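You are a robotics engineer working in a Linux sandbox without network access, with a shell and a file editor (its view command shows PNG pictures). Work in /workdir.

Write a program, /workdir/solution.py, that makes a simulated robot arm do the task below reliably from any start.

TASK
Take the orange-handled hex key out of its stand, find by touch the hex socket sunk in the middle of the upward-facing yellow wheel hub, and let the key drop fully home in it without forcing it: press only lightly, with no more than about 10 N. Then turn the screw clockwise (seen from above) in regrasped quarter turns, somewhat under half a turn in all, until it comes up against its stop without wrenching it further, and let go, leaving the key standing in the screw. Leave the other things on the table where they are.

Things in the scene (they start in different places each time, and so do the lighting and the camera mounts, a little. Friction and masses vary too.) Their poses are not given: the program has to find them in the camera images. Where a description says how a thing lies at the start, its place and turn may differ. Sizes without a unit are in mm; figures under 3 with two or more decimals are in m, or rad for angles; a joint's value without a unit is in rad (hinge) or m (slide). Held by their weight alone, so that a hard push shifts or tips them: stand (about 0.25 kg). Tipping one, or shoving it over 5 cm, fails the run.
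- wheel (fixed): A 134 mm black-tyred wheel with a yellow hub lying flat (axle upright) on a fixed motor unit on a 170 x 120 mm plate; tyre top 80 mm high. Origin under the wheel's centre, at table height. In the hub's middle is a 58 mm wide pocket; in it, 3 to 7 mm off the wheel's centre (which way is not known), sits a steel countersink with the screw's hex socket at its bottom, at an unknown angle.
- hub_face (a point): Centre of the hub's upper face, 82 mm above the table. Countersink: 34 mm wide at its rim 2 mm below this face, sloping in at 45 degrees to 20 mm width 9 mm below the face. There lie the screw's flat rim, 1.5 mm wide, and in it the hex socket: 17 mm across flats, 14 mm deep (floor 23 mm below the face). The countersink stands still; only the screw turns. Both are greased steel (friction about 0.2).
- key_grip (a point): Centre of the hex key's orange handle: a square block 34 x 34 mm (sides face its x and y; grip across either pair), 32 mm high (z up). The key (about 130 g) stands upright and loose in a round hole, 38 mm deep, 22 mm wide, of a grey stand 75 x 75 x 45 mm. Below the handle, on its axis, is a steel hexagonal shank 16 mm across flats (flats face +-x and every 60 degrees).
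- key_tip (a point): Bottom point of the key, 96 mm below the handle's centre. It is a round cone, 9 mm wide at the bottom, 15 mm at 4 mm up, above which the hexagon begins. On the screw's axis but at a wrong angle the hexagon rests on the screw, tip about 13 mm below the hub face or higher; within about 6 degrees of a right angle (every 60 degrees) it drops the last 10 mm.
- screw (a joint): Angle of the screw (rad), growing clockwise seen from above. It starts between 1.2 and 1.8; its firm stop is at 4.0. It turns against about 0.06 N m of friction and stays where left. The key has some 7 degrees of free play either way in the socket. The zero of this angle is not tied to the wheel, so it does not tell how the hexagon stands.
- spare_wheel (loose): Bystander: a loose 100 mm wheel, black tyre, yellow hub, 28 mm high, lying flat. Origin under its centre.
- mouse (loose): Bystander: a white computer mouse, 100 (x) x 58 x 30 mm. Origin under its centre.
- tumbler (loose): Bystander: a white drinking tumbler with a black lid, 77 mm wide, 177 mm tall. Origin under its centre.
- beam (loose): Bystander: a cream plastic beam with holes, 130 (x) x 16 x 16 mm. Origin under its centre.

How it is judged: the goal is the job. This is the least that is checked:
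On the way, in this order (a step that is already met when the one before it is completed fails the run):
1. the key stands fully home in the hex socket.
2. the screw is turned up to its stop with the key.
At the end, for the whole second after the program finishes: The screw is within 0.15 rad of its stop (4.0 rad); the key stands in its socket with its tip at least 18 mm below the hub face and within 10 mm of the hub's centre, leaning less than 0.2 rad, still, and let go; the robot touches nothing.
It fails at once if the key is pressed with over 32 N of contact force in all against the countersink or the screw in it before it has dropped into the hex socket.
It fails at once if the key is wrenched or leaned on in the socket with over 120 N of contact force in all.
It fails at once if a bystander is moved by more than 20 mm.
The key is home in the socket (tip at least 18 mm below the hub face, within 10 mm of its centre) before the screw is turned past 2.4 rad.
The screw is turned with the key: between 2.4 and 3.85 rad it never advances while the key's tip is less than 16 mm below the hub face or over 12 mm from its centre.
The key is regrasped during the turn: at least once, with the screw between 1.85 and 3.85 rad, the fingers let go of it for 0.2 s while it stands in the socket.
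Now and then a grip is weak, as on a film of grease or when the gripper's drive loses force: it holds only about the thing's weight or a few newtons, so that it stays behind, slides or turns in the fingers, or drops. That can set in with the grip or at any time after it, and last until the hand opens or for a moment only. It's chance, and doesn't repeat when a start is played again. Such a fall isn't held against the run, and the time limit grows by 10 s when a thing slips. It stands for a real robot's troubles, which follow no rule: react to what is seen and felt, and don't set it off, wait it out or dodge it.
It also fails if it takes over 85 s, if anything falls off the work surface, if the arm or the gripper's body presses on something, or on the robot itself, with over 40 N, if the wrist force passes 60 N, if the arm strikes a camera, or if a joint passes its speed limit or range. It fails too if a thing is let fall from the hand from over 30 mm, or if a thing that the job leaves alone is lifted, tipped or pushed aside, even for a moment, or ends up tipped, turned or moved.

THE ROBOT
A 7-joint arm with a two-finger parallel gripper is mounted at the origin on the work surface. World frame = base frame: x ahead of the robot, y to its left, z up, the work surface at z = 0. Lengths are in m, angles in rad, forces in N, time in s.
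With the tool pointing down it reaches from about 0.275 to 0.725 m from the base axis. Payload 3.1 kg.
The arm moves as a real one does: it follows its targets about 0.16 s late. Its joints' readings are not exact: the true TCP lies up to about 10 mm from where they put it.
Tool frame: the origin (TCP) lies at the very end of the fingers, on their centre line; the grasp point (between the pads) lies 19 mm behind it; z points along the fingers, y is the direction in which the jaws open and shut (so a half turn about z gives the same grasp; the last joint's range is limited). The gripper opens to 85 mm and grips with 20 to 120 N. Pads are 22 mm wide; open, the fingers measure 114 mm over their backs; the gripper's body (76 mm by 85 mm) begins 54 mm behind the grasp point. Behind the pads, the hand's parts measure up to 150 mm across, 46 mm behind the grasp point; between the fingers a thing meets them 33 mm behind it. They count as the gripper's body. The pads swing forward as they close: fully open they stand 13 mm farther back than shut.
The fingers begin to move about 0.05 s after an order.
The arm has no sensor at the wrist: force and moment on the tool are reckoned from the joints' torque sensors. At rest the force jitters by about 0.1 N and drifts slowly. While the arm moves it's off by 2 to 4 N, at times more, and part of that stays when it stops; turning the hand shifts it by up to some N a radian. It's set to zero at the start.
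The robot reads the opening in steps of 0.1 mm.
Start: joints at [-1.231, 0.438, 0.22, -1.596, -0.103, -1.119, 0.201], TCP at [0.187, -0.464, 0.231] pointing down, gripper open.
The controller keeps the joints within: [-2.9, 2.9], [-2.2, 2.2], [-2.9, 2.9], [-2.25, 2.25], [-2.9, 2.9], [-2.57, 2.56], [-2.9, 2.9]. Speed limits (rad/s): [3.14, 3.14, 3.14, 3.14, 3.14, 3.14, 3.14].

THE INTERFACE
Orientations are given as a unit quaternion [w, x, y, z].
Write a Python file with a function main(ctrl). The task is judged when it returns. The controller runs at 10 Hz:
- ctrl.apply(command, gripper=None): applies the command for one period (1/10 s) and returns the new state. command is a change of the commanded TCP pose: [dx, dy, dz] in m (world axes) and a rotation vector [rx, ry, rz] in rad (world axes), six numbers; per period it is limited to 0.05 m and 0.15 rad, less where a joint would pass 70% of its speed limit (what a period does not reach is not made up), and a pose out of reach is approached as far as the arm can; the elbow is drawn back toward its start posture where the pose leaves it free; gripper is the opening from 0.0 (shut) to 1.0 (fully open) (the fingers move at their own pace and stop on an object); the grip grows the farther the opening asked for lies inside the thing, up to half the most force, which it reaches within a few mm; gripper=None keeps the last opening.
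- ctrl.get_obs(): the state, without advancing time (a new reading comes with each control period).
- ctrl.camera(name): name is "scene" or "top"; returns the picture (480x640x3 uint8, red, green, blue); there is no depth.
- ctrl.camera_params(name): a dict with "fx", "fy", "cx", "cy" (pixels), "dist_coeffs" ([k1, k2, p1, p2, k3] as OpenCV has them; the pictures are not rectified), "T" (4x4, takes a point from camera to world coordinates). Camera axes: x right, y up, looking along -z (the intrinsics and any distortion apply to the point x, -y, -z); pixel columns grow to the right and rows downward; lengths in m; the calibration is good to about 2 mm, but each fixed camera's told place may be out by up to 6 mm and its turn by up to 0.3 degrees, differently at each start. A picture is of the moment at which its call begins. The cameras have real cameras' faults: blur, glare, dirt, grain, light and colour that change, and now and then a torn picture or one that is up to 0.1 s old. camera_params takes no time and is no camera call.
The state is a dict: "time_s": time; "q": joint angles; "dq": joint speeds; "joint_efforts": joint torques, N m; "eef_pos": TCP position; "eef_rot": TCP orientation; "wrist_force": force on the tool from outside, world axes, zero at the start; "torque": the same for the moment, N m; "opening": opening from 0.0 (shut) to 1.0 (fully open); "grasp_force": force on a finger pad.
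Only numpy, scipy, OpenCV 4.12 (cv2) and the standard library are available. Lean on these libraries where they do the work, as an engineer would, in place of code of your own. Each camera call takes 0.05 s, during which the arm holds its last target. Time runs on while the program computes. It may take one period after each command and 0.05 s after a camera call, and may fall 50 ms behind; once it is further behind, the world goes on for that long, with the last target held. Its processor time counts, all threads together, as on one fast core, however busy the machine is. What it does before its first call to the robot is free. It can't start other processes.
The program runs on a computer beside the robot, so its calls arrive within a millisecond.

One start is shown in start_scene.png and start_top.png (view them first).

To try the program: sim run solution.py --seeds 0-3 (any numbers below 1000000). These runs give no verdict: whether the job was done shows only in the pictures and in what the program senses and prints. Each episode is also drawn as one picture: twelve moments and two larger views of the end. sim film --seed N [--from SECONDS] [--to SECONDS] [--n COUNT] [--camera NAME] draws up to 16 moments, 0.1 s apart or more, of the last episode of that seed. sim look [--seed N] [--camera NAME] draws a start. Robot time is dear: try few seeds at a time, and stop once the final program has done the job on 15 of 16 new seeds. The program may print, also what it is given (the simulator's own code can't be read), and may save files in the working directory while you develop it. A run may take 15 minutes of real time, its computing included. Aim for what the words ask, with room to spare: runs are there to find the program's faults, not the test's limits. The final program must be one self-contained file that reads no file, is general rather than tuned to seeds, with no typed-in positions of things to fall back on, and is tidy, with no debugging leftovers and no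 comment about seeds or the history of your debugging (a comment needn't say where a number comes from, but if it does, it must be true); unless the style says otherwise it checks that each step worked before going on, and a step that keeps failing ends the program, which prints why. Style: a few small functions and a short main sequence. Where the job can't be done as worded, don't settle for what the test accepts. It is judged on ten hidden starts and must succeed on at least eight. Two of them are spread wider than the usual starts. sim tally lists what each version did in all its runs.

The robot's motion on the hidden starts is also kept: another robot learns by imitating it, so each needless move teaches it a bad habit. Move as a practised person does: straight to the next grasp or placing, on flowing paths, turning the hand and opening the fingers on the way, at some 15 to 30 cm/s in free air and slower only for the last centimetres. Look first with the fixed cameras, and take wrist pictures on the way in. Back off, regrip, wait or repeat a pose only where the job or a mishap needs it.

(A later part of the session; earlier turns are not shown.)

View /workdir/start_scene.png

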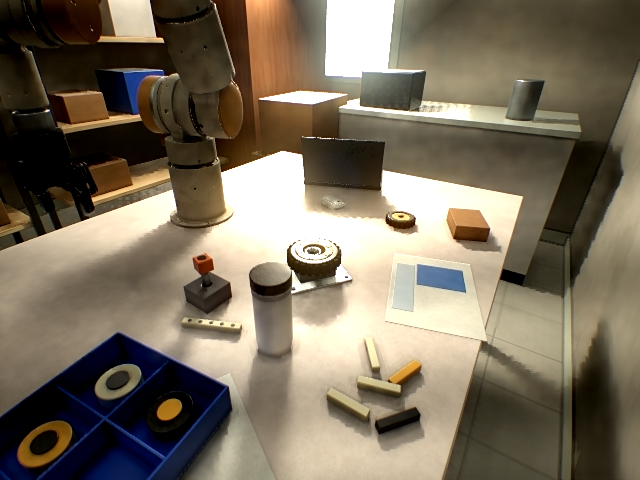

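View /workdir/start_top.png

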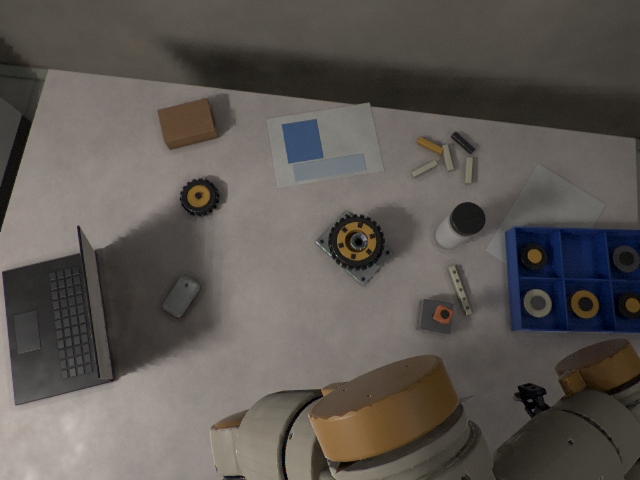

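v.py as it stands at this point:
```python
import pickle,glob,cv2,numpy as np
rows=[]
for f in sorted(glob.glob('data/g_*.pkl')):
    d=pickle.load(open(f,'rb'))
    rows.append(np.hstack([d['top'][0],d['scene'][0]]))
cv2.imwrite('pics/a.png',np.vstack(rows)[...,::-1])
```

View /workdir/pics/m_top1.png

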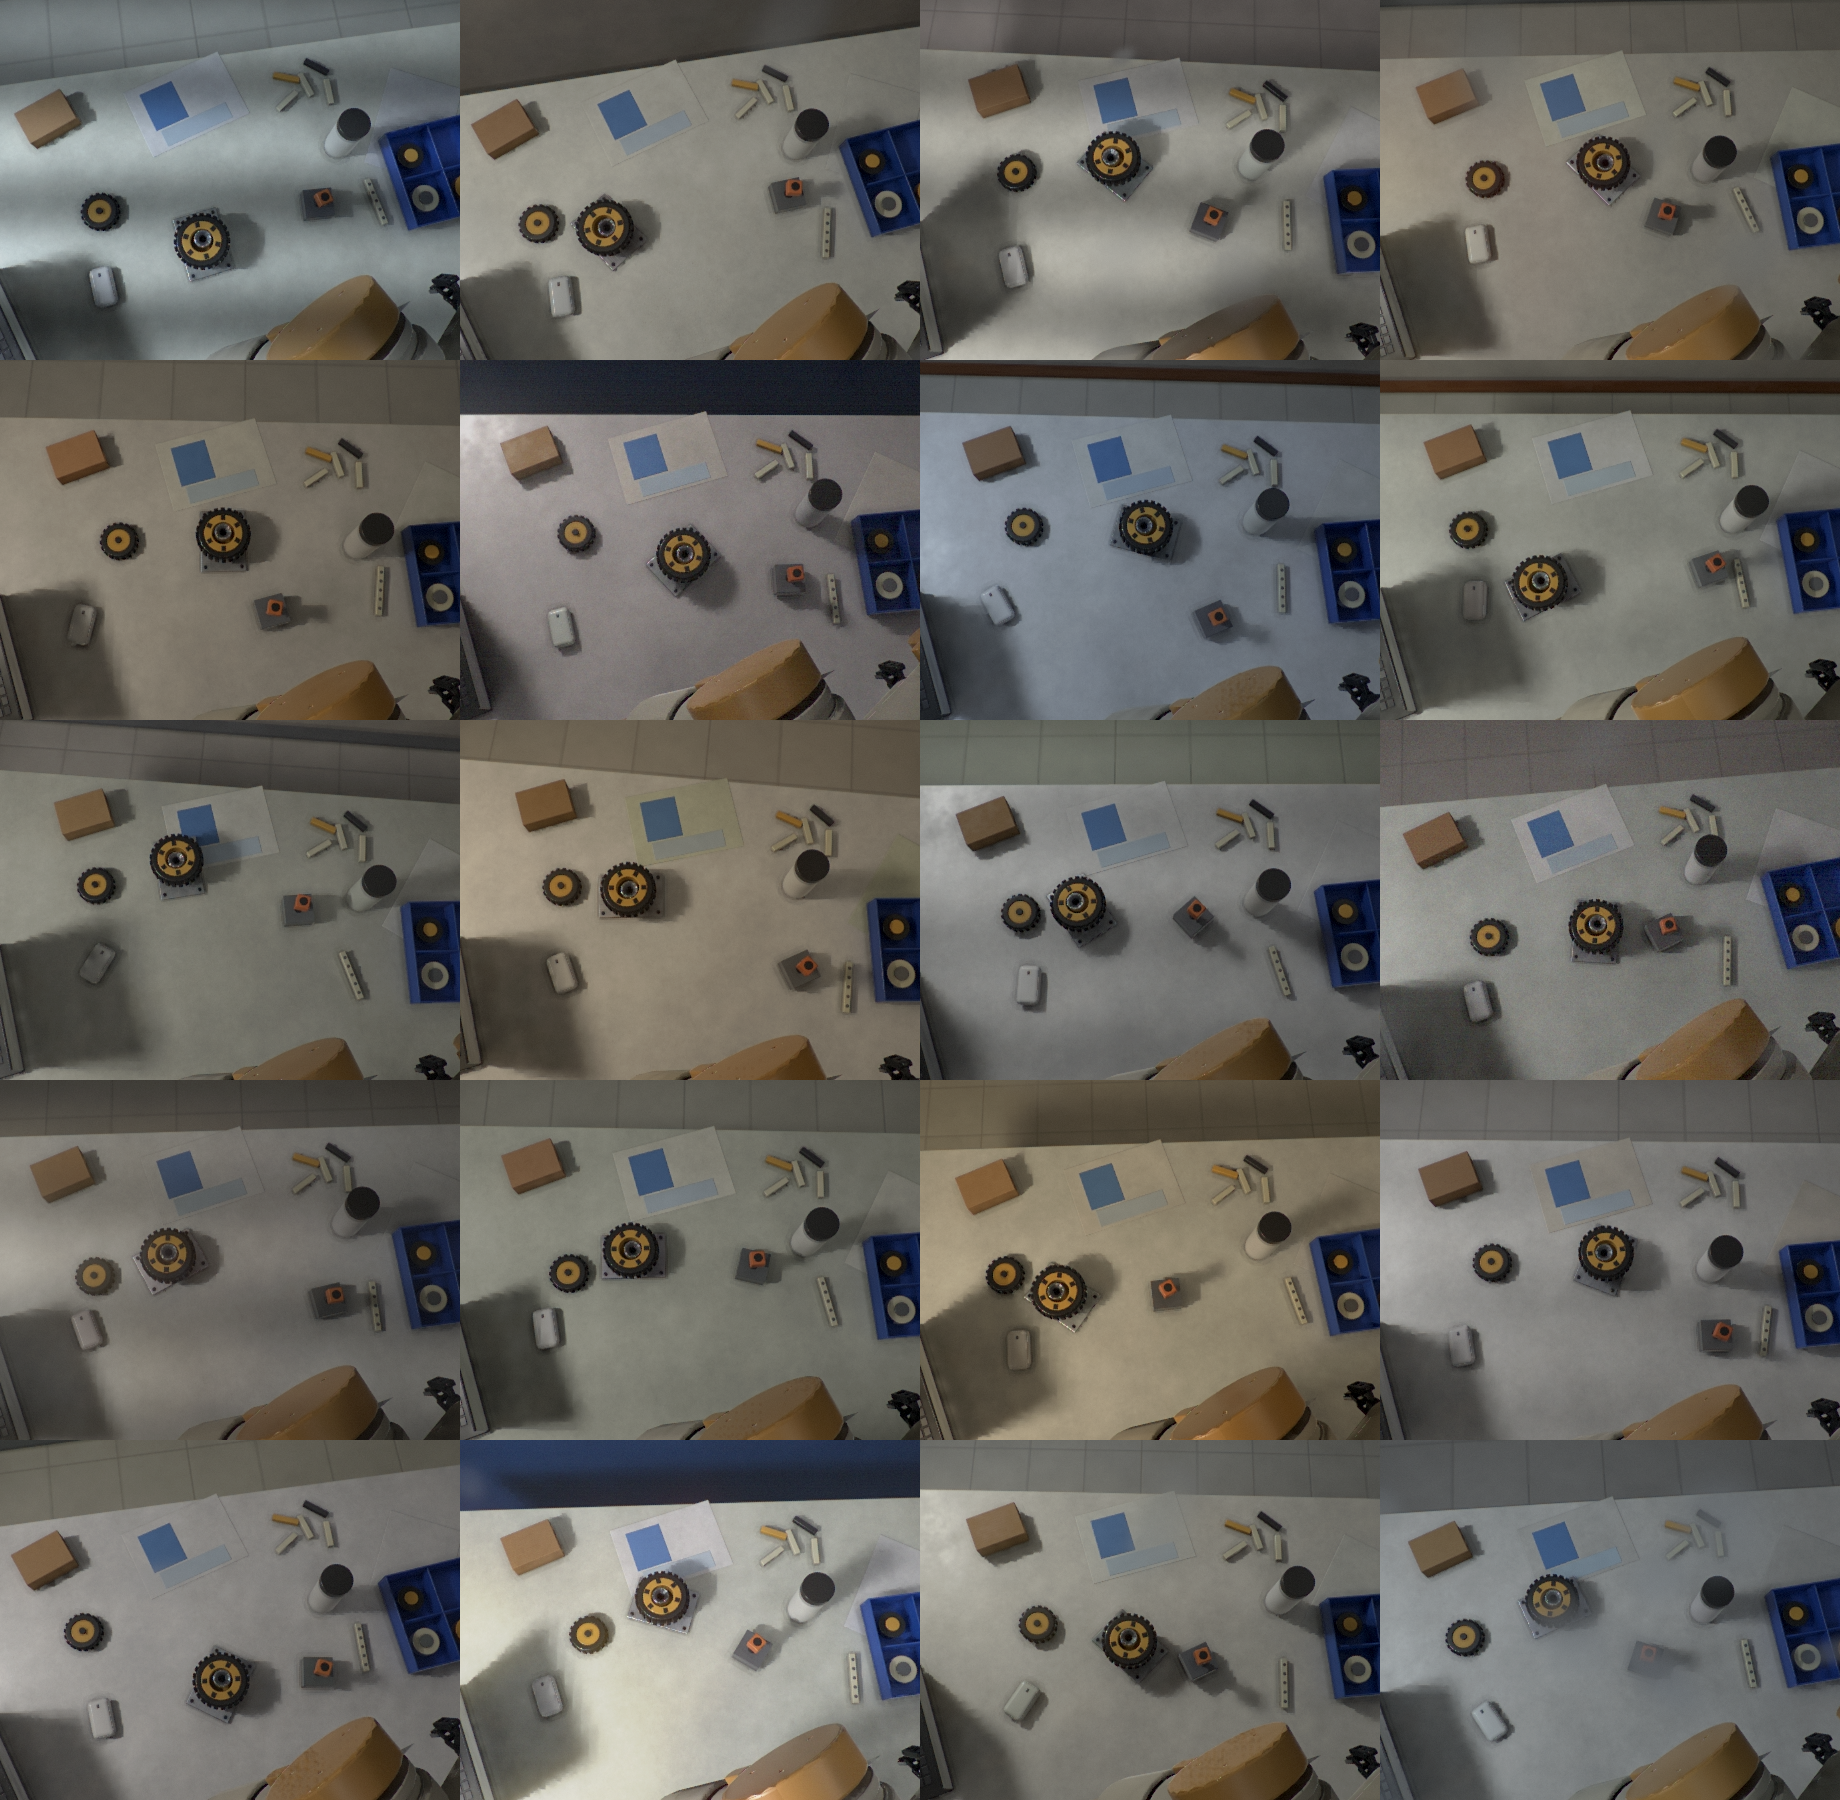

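```bash
cd /workdir; python3 - <<'E'
import cv2,numpy as np
ks=[];hs=[];k2=[]
for s in range(40):
    im=cv2.imread(f'looks/top_{s}.png')
    f=im.astype(np.float32);B,G,R=f[...,0],f[...,1],f[...,2]
    o=R-G-0.6*np.abs(G-B)*0.8
    m=cv2.GaussianBlur(o,(0,0),4)-cv2.GaussianBlur(o,(0,0),15)
    m[:150]=0;m[345:]=0;m[:,:320]=0;m[:,470:]=0
    y,x=np.unravel_index(m.argmax(),m.shape)
    ks.append(cv2.resize(im[y-20:y+24,x-24:x+20],None,fx=5,fy=5,interpolation=cv2.INTER_CUBIC))
    o=R-B
    yy,xx=np.mgrid[-30:31,-30:31];r=np.hypot(xx,yy);t=((r>12)&(r<19)).astype(np.float32)
    m=cv2.matchTemplate(o,t,cv2.TM_CCOEFF_NORMED);y,x=np.unravel_index(m.argmax(),m.shape);x+=30;y+=30
    hs.append(cv2.resize(im[y-22:y+22,x-22:x+22],None,fx=5,fy=5,interpolation=cv2.INTER_CUBIC))
for n,a in (('k',ks),('h',hs)):
    cv2.imwrite(f'pics/z{n}.png',cv2.convertScaleAbs(np.vstack([np.hstack(a[i*8:i*8+8]) for i in range(5)]),alpha=1.4))
E
```

View /workdir/pics/zk.png

View /workdir/pics/zh.png

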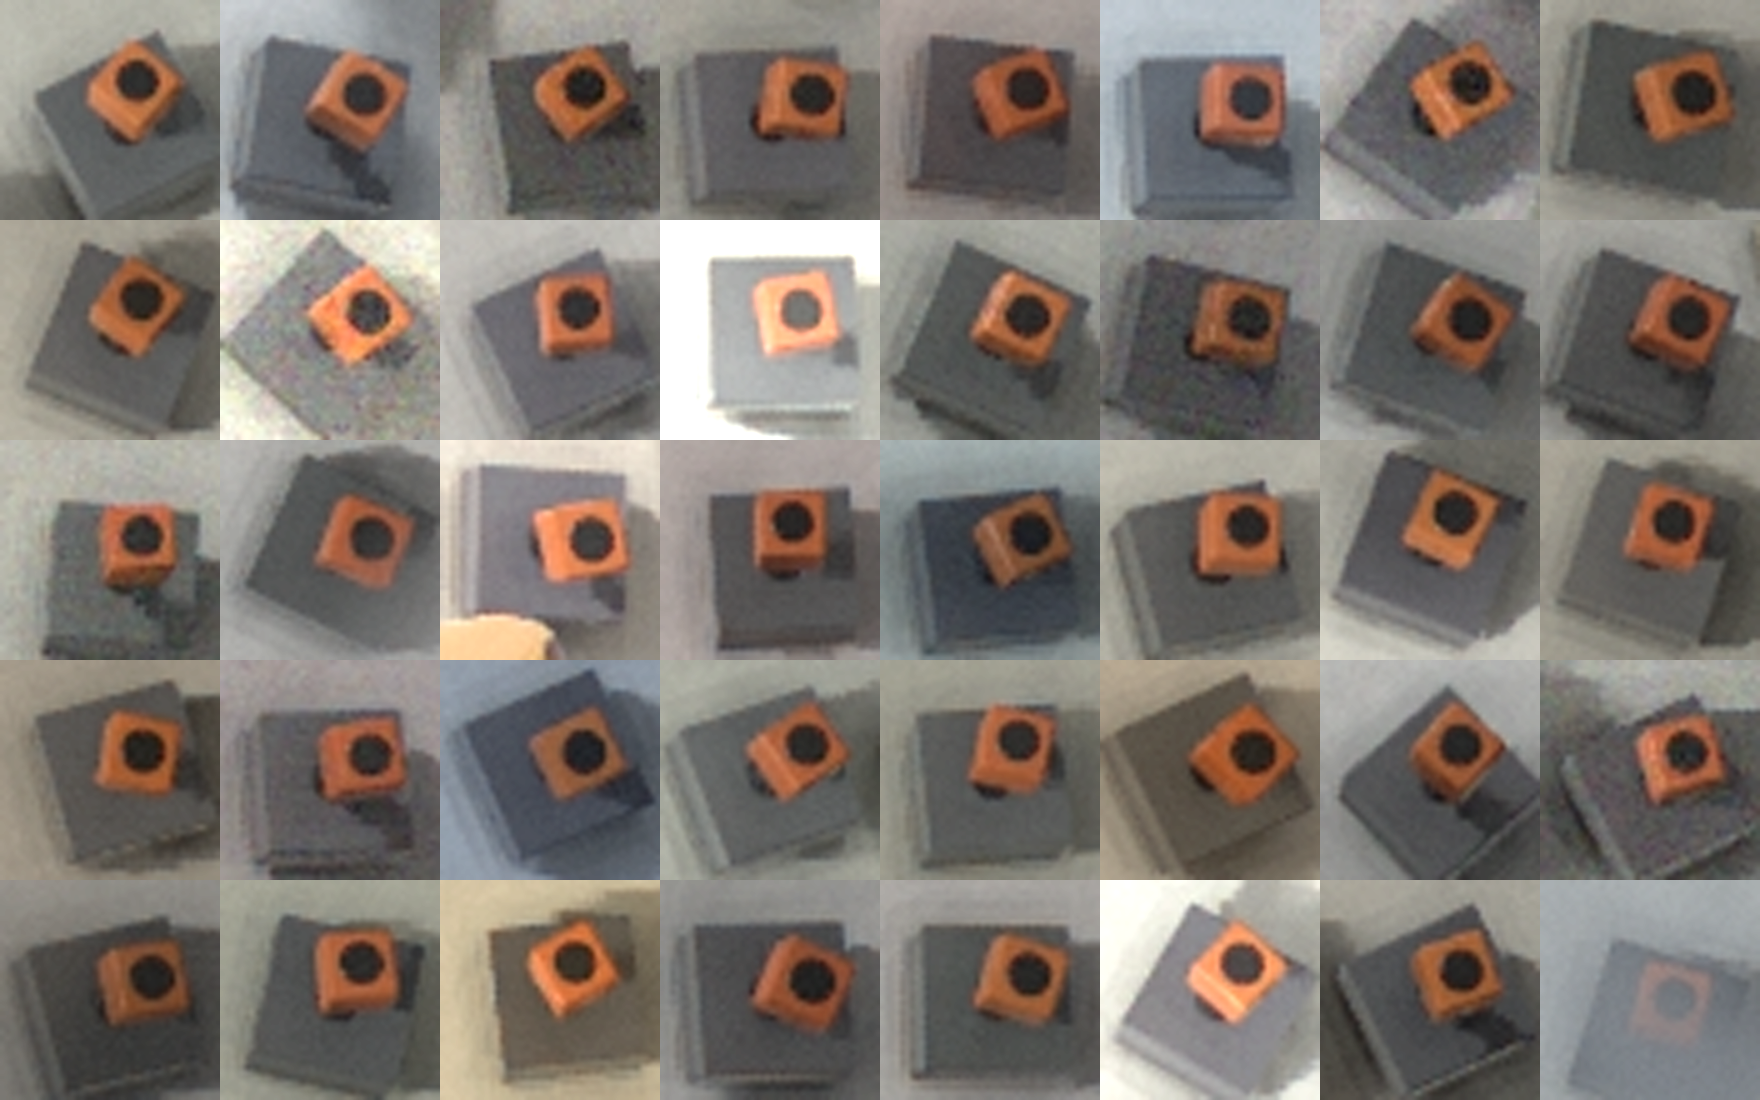

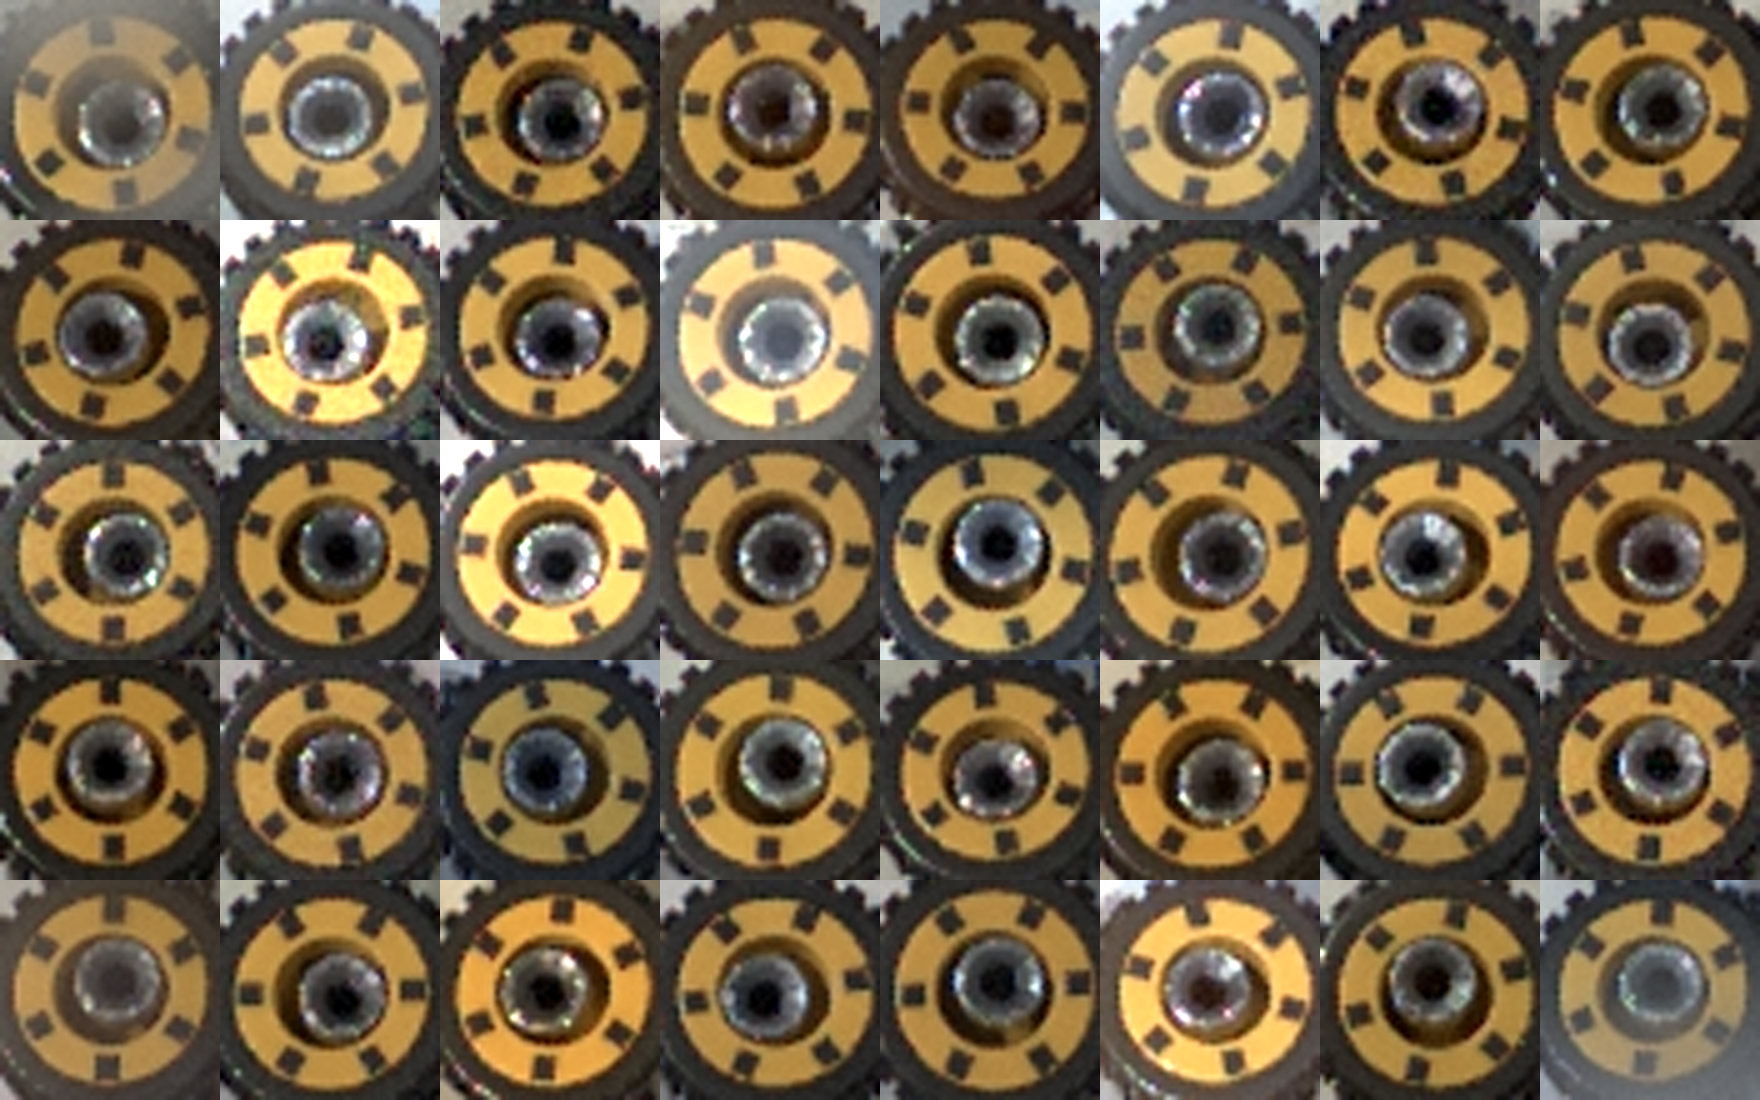

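```bash
cd /workdir; cat > perc.py <<'E'
import cv2
import numpy as np
from scipy.optimize import minimize
from scipy.spatial.transform import Rotation

HUB_Z = 0.082
HANDLE = 0.034
HANDLE_HEIGHT = 0.032
HANDLE_Z = 0.103
TUMBLER_Z = 0.177
WORKSPACE = (0.20, 0.80, -0.55, 0.50)


class View:
    """A picture together with the calibration of the camera that took it."""

    def __init__(self, picture, params):
        self.rgb = picture.astype(np.float32)
        self.matrix = np.array([[params["fx"], 0, params["cx"]], [0, params["fy"], params["cy"]], [0, 0, 1]])
        self.dist = np.asarray(params["dist_coeffs"], float)
        pose = np.asarray(params["T"])
        self.origin = pose[:3, 3]
        self.axes = pose[:3, :3] * [1, -1, -1]

    def project(self, points):
        local = (np.reshape(points, (-1, 3)) - self.origin) @ self.axes
        return cv2.projectPoints(local, np.zeros(3), np.zeros(3), self.matrix, self.dist)[0][:, 0]

    def plan(self, z, box, step):
        """The picture redrawn on the plane at height z, with the world x and y of each cell."""
        xy = np.stack(np.meshgrid(np.arange(box[0], box[1], step), np.arange(box[2], box[3], step), indexing="ij"), -1)
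        to_camera = self.axes.T @ np.column_stack([[0, step, 0], [step, 0, 0], [box[0], box[2], z] - self.origin])
        maps = cv2.initUndistortRectifyMap(self.matrix, self.dist, np.linalg.inv(to_camera), np.eye(3), xy.shape[1::-1], cv2.CV_32FC1)
        return cv2.remap(self.rgb, *maps, cv2.INTER_LINEAR, borderMode=cv2.BORDER_REPLICATE), xy


def ring_mean(image, inner, outer, step):
    n = int(outer / step) + 1
    radius = np.hypot(*np.mgrid[-n:n + 1, -n:n + 1]) * step
    kernel = np.clip((outer - radius) / step + 0.5, 0, 1) * (np.clip((radius - inner) / step + 0.5, 0, 1) if inner else 1)
    return cv2.filter2D(image, -1, kernel / kernel.sum())


def peaks(score, xy, count):
    tops = (score == cv2.dilate(score, np.ones((15, 15))))
    return xy[tops][np.argsort(-score[tops])[:count]]


def around(p, r):
    return p[0] - r, p[0] + r, p[1] - r, p[1] + r


def warmth(rgb):
    return rgb[..., 0] - rgb[..., 2]


def redness(rgb):
    return rgb @ np.float32([1, -1.4, 0.4])


def match_rings(image, xy, step, rings, reach):
    """Best place and correlation of a round pattern; rings lists (outer radius, level) from the inside out."""
    n = int(rings[-1][0] / step)
    radius = np.hypot(*np.mgrid[-n:n + 1, -n:n + 1]) * step
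    pattern = np.float32([level for _, level in rings] + [0])[np.searchsorted([r for r, _ in rings], radius)]
    score = cv2.matchTemplate(image, cv2.GaussianBlur(pattern, (0, 0), 0.001 / step), cv2.TM_CCOEFF_NORMED, mask=np.float32(radius <= rings[-1][0]))
    best = np.unravel_index(np.nanargmax(score), score.shape)
    return xy[n:, n:][best], score[best]


def find_socket(view):
    step = 0.0025
    rgb, xy = view.plan(HUB_Z, WORKSPACE, step)
    warm = warmth(rgb)
    ring = ring_mean(warm, 0.030, 0.044, step)
    score = np.minimum(ring - ring_mean(warm, 0, 0.016, step), ring - ring_mean(warm, 0.050, 0.064, step))
    fits = []
    for p in peaks(score, xy, 3):
        rgb, xy = view.plan(HUB_Z, around(p, 0.068), 0.001)
        fits.append(match_rings(warmth(rgb), xy, 0.001, [(0.018, 0), (0.028, 0.3), (0.046, 1), (0.060, 0)], 0))
    hub, quality = max(fits, key=lambda f: f[1])
    rgb, xy = view.plan(HUB_Z - 0.003, around(hub, 0.033), 0.0005)
    sink, q2 = match_rings(np.ascontiguousarray(rgb[..., 2]), xy, 0.0005, [(0.009, 0), (0.014, 0.6), (0.0195, 1), (0.024, 0)], 0)
    return hub, quality, sink, q2


CORNERS = np.array([[x, y, z] for x in (-1, 1) for y in (-1, 1) for z in (-1, 1)]) * [HANDLE / 2, HANDLE / 2, HANDLE_HEIGHT / 2]
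DOT = np.array([[0.0105 * np.cos(a), 0.0105 * np.sin(a), HANDLE_HEIGHT / 2] for a in np.linspace(0, 2 * np.pi, 16, endpoint=False)])


def draw_handle(view, centre, yaw, corner, size, zoom=4):
    pixels = view.project(Rotation.from_euler("z", yaw).apply(np.vstack([CORNERS, DOT])) + centre)
    pixels = np.int32(np.round(((pixels - corner + 0.5) * zoom - 0.5) * 16))
    canvas = np.zeros((size * zoom, size * zoom), np.uint8)
    cv2.fillConvexPoly(canvas, cv2.convexHull(pixels[:8]), 255, cv2.LINE_AA, 4)
    cv2.fillConvexPoly(canvas, pixels[8:], 0, cv2.LINE_AA, 4)
    return cv2.GaussianBlur(cv2.resize(np.float32(canvas), (size, size), interpolation=cv2.INTER_AREA), (0, 0), 0.7)


def fit_handle(view, guess, z, size=36):
    corner = np.clip(np.int32(view.project([*guess, z])[0]) - size // 2, 0, [640 - size, 480 - size])
    patch = warmth(view.rgb[corner[1]:corner[1] + size, corner[0]:corner[0] + size])

    def misfit(p):
        model = draw_handle(view, [*(guess + p[:2] * 0.002), z], p[2] * 0.2, corner, size)
        return -cv2.matchTemplate(patch, model, cv2.TM_CCOEFF_NORMED)[0, 0]

    start = min((np.array([0, 0, a]) for a in np.arange(6) * np.pi / 12 / 0.2), key=misfit)
    fit = minimize(misfit, start, method="Nelder-Mead", options={"initial_simplex": start + np.vstack([np.zeros(3), np.eye(3)]), "xatol": 0.05, "fatol": 1e-3, "maxfev": 120})
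    return guess + fit.x[:2] * 0.002, fit.x[2] * 0.2, -fit.fun


def find_key(view, z=HANDLE_Z):
    step = 0.002
    rgb, xy = view.plan(z + HANDLE_HEIGHT / 2, WORKSPACE, step)
    red = redness(rgb)
    ring = ring_mean(red, 0.011, 0.018, step)
    score = np.minimum(ring - ring_mean(red, 0, 0.008, step), ring - ring_mean(red, 0.028, 0.040, step))
    return [fit_handle(view, p, z) + (score[(xy==p).all(-1)][0],) for p in peaks(score, xy, 3)]


def find_tumbler(view):
    step = 0.0025
    rgb, xy = view.plan(TUMBLER_Z, WORKSPACE, step)
    grey = np.log(rgb.max(-1) + 10)
    return match_rings(grey, xy, step, [(0.039, 0), (0.052, 1)], 0)
E
cat > tp.py <<'E'
from perc import *
import pickle,time
d=pickle.load(open('data/g_2640393.pkl','rb'))
np.set_printoptions(precision=3,suppress=True)
out=[]
for s in range(40):
    im=cv2.imread(f'looks/top_{s}.png')
    v=View(im[...,::-1],d['top_p'])
    t=time.process_time();hub,q,sink,q2=find_socket(v);t1=time.process_time();ks=find_key(v);t2=time.process_time();tu,qt=find_tumbler(v);t3=time.process_time()
    print(s,hub,'%.2f off %.1f %.2f'%(q,1e3*np.hypot(*(sink-hub)),q2),ks[0][0],' '.join('%.2f/%.0f'%k[2:] for k in ks),tu,'%.2f d=%.3f'%(qt,np.hypot(*(tu-ks[0][0]))),'t %.2f %.2f %.2f'%(t1-t,t2-t1,t3-t2))
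    k=ks[0];c=np.int32(v.project([*k[0],HANDLE_Z])[0])-18
    cr=cv2.resize(im[c[1]:c[1]+36,c[0]:c[0]+36],None,fx=6,fy=6,interpolation=cv2.INTER_CUBIC)
    px=(v.project(Rotation.from_euler('z',k[1]).apply(CORNERS)+[*k[0],HANDLE_Z])-c+.5)*6-.5
    cv2.polylines(cr,[np.int32(px[[1,3,7,5]])],True,(0,255,0),1)
    out.append(cr)
cv2.imwrite('pics/a.png',np.vstack([np.hstack(out[i*8:i*8+8]) for i in range(5)]))
E
python3 tp.py
```

View /workdir/pics/a.png

```text
0 [0.494 0.059] 0.76 off 5.3 0.46 [ 0.595 -0.093] 0.94/29 0.95/9 0.95/6 [ 0.59 -0.36] 0.93 d=0.267 t 0.05 0.11 0.02
1 [0.62  0.109] 0.84 off 3.9 0.67 [ 0.438 -0.311] 0.93/28 0.92/7 0.93/7 [ 0.63 -0.31] 0.90 d=0.192 t 0.04 0.11 0.02
2 [0.6  0.06] 0.83 off 4.0 0.61 [ 0.514 -0.137] 0.92/27 0.23/8 0.93/6 [ 0.64 -0.31] 0.93 d=0.214 t 0.04 0.10 0.02
3 [0.556 0.034] 0.81 off 3.6 0.56 [ 0.486 -0.33 ] 0.91/28 0.92/11 0.92/9 [ 0.593 -0.38 ] 0.91 d=0.118 t 0.04 0.09 0.02
4 [ 0.647 -0.055] 0.84 off 3.2 0.65 [ 0.439 -0.262] 0.93/26 0.28/9 0.94/5 [ 0.58  -0.393] 0.92 d=0.192 t 0.04 0.10 0.02
5 [0.559 0.149] 0.82 off 2.5 0.53 [ 0.484 -0.303] 0.95/32 0.96/11 0.94/8 [ 0.68 -0.33] 0.91 d=0.198 t 0.04 0.10 0.02
6 [ 0.628 -0.074] 0.80 off 4.9 0.58 [ 0.523 -0.305] 0.95/25 0.95/11 0.85/6 [ 0.625 -0.38 ] 0.93 d=0.126 t 0.04 0.08 0.02
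7 [0.581 0.14 ] 0.81 off 3.8 0.59 [ 0.354 -0.31 ] 0.95/25 0.28/8 0.85/6 [ 0.585 -0.405] 0.93 d=0.250 t 0.04 0.08 0.02
8 [0.617 0.161] 0.79 off 4.5 0.56 [ 0.531 -0.163] 0.94/27 0.20/9 0.93/6 [ 0.625 -0.313] 0.93 d=0.177 t 0.04 0.09 0.02
9 [0.607 0.09 ] 0.84 off 5.0 0.67 [ 0.385 -0.299] 0.94/39 0.25/13 0.42/8 [ 0.598 -0.32 ] 0.92 d=0.214 t 0.03 0.08 0.02
10 [0.687 0.13 ] 0.80 off 3.6 0.55 [ 0.548 -0.114] 0.91/33 0.84/10 0.92/9 [ 0.633 -0.32 ] 0.93 d=0.223 t 0.04 0.10 0.02
11 [0.499 0.123] 0.84 off 3.6 0.63 [ 0.399 -0.156] 0.92/45 0.26/14 0.93/11 [ 0.548 -0.385] 0.89 d=0.273 t 0.04 0.09 0.02
12 [0.47  0.011] 0.81 off 4.3 0.63 [ 0.42  -0.259] 0.94/27 0.94/8 0.94/8 [ 0.668 -0.305] 0.91 d=0.252 t 0.04 0.12 0.02
13 [0.634 0.061] 0.81 off 4.2 0.59 [ 0.459 -0.357] 0.92/21 0.93/8 0.85/7 [ 0.668 -0.41 ] 0.91 d=0.215 t 0.03 0.08 0.02
14 [0.679 0.069] 0.80 off 4.3 0.57 [ 0.408 -0.273] 0.93/25 0.92/7 0.85/6 [ 0.64  -0.325] 0.91 d=0.238 t 0.04 0.09 0.02
15 [0.573 0.035] 0.83 off 3.6 0.65 [ 0.427 -0.323] 0.92/29 0.30/9 0.93/7 [ 0.648 -0.37 ] 0.92 d=0.226 t 0.03 0.09 0.02
16 [0.578 0.049] 0.84 off 4.5 0.55 [ 0.558 -0.174] 0.90/32 0.23/11 0.90/7 [ 0.583 -0.33 ] 0.91 d=0.158 t 0.04 0.10 0.02
17 [ 0.627 -0.004] 0.80 off 4.7 0.50 [ 0.383 -0.239] 0.94/30 0.31/10 0.94/8 [ 0.635 -0.41 ] 0.92 d=0.304 t 0.03 0.09 0.02
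18 [0.617 0.085] 0.82 off 4.0 0.60 [ 0.315 -0.308] 0.91/39 0.19/13 0.91/8 [ 0.545 -0.398] 0.92 d=0.247 t 0.04 0.11 0.02
19 [0.435 0.171] 0.83 off 3.2 0.61 [ 0.572 -0.097] 0.91/29 0.22/6 0.86/5 [ 0.605 -0.33 ] 0.92 d=0.235 t 0.04 0.08 0.02
20 [0.426 0.021] 0.81 off 4.3 0.69 [ 0.519 -0.276] 0.94/18 0.95/7 0.94/5 [ 0.68  -0.345] 0.92 d=0.175 t 0.04 0.10 0.02
21 [0.463 0.161] 0.80 off 4.0 0.54 [ 0.544 -0.304] 0.94/30 0.29/11 0.96/8 [ 0.678 -0.34 ] 0.92 d=0.138 t 0.04 0.09 0.02
22 [0.64  0.042] 0.79 off 4.0 0.55 [ 0.477 -0.2  ] 0.97/27 0.23/10 0.96/6 [ 0.625 -0.325] 0.92 d=0.194 t 0.03 0.10 0.02
23 [ 0.624 -0.035] 0.82 off 4.6 0.62 [ 0.488 -0.186] 0.93/31 0.22/8 0.22/8 [ 0.61  -0.308] 0.93 d=0.172 t 0.04 0.09 0.02
24 [ 0.595 -0.034] 0.82 off 3.5 0.68 [ 0.401 -0.152] 0.92/30 0.21/7 0.20/7 [ 0.568 -0.388] 0.92 d=0.288 t 0.04 0.08 0.02
25 [ 0.542 -0.034] 0.83 off 4.0 0.66 [ 0.479 -0.302] 0.90/32 0.28/10 0.91/7 [ 0.653 -0.37 ] 0.90 d=0.186 t 0.04 0.11 0.02
26 [ 0.615 -0.042] 0.82 off 4.1 0.64 [ 0.378 -0.205] 0.95/20 0.35/7 0.95/4 [ 0.628 -0.338] 0.89 d=0.282 t 0.04 0.09 0.02
27 [0.474 0.126] 0.83 off 5.7 0.69 [ 0.505 -0.305] 0.94/30 0.95/11 0.95/8 [ 0.635 -0.383] 0.92 d=0.151 t 0.04 0.10 0.02
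28 [0.69  0.084] 0.83 off 3.0 0.60 [ 0.559 -0.228] 0.93/30 0.93/10 0.94/9 [ 0.585 -0.395] 0.92 d=0.169 t 0.04 0.10 0.02
29 [0.612 0.105] 0.80 off 4.3 0.52 [ 0.401 -0.323] 0.95/33 0.25/10 0.85/7 [ 0.625 -0.338] 0.93 d=0.224 t 0.04 0.09 0.02
30 [0.576 0.131] 0.81 off 5.6 0.53 [ 0.544 -0.163] 0.93/25 0.93/7 0.84/5 [ 0.578 -0.335] 0.92 d=0.175 t 0.03 0.08 0.02
31 [ 0.514 -0.014] 0.84 off 4.6 0.68 [ 0.502 -0.19 ] 0.92/33 0.29/12 0.82/8 [ 0.663 -0.29 ] 0.90 d=0.189 t 0.04 0.08 0.02
32 [0.596 0.106] 0.78 off 5.1 0.57 [ 0.475 -0.3  ] 0.95/20 0.32/7 0.84/5 [ 0.683 -0.368] 0.91 d=0.218 t 0.04 0.08 0.02
33 [0.609 0.097] 0.77 off 3.6 0.52 [ 0.568 -0.216] 0.94/31 0.93/10 0.95/9 [ 0.63 -0.36] 0.92 d=0.157 t 0.03 0.10 0.02
34 [0.503 0.178] 0.85 off 4.0 0.57 [ 0.497 -0.091] 0.88/38 0.15/11 0.91/10 [ 0.62  -0.343] 0.93 d=0.280 t 0.03 0.10 0.02
35 [ 0.599 -0.041] 0.79 off 3.4 0.53 [ 0.388 -0.312] 0.96/30 0.97/10 0.96/8 [ 0.563 -0.315] 0.93 d=0.175 t 0.04 0.10 0.02
36 [ 0.426 -0.025] 0.80 off 4.7 0.53 [ 0.446 -0.271] 0.94/25 0.31/8 0.84/7 [ 0.638 -0.3  ] 0.92 d=0.194 t 0.04 0.09 0.02
37 [0.64  0.018] 0.81 off 3.8 0.58 [ 0.508 -0.21 ] 0.96/34 0.96/13 0.96/9 [ 0.618 -0.35 ] 0.92 d=0.178 t 0.04 0.10 0.03
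38 [0.528 0.002] 0.81 off 6.6 0.60 [ 0.477 -0.174] 0.91/24 0.20/7 0.92/5 [ 0.633 -0.398] 0.91 d=0.272 t 0.05 0.10 0.02
39 [0.637 0.095] 0.81 off 4.3 0.67 [ 0.483 -0.14 ] 0.87/9 0.91/4 0.53/4 [ 0.61 -0.3 ] 0.91 d=0.204 t 0.04 0.09 0.02
```

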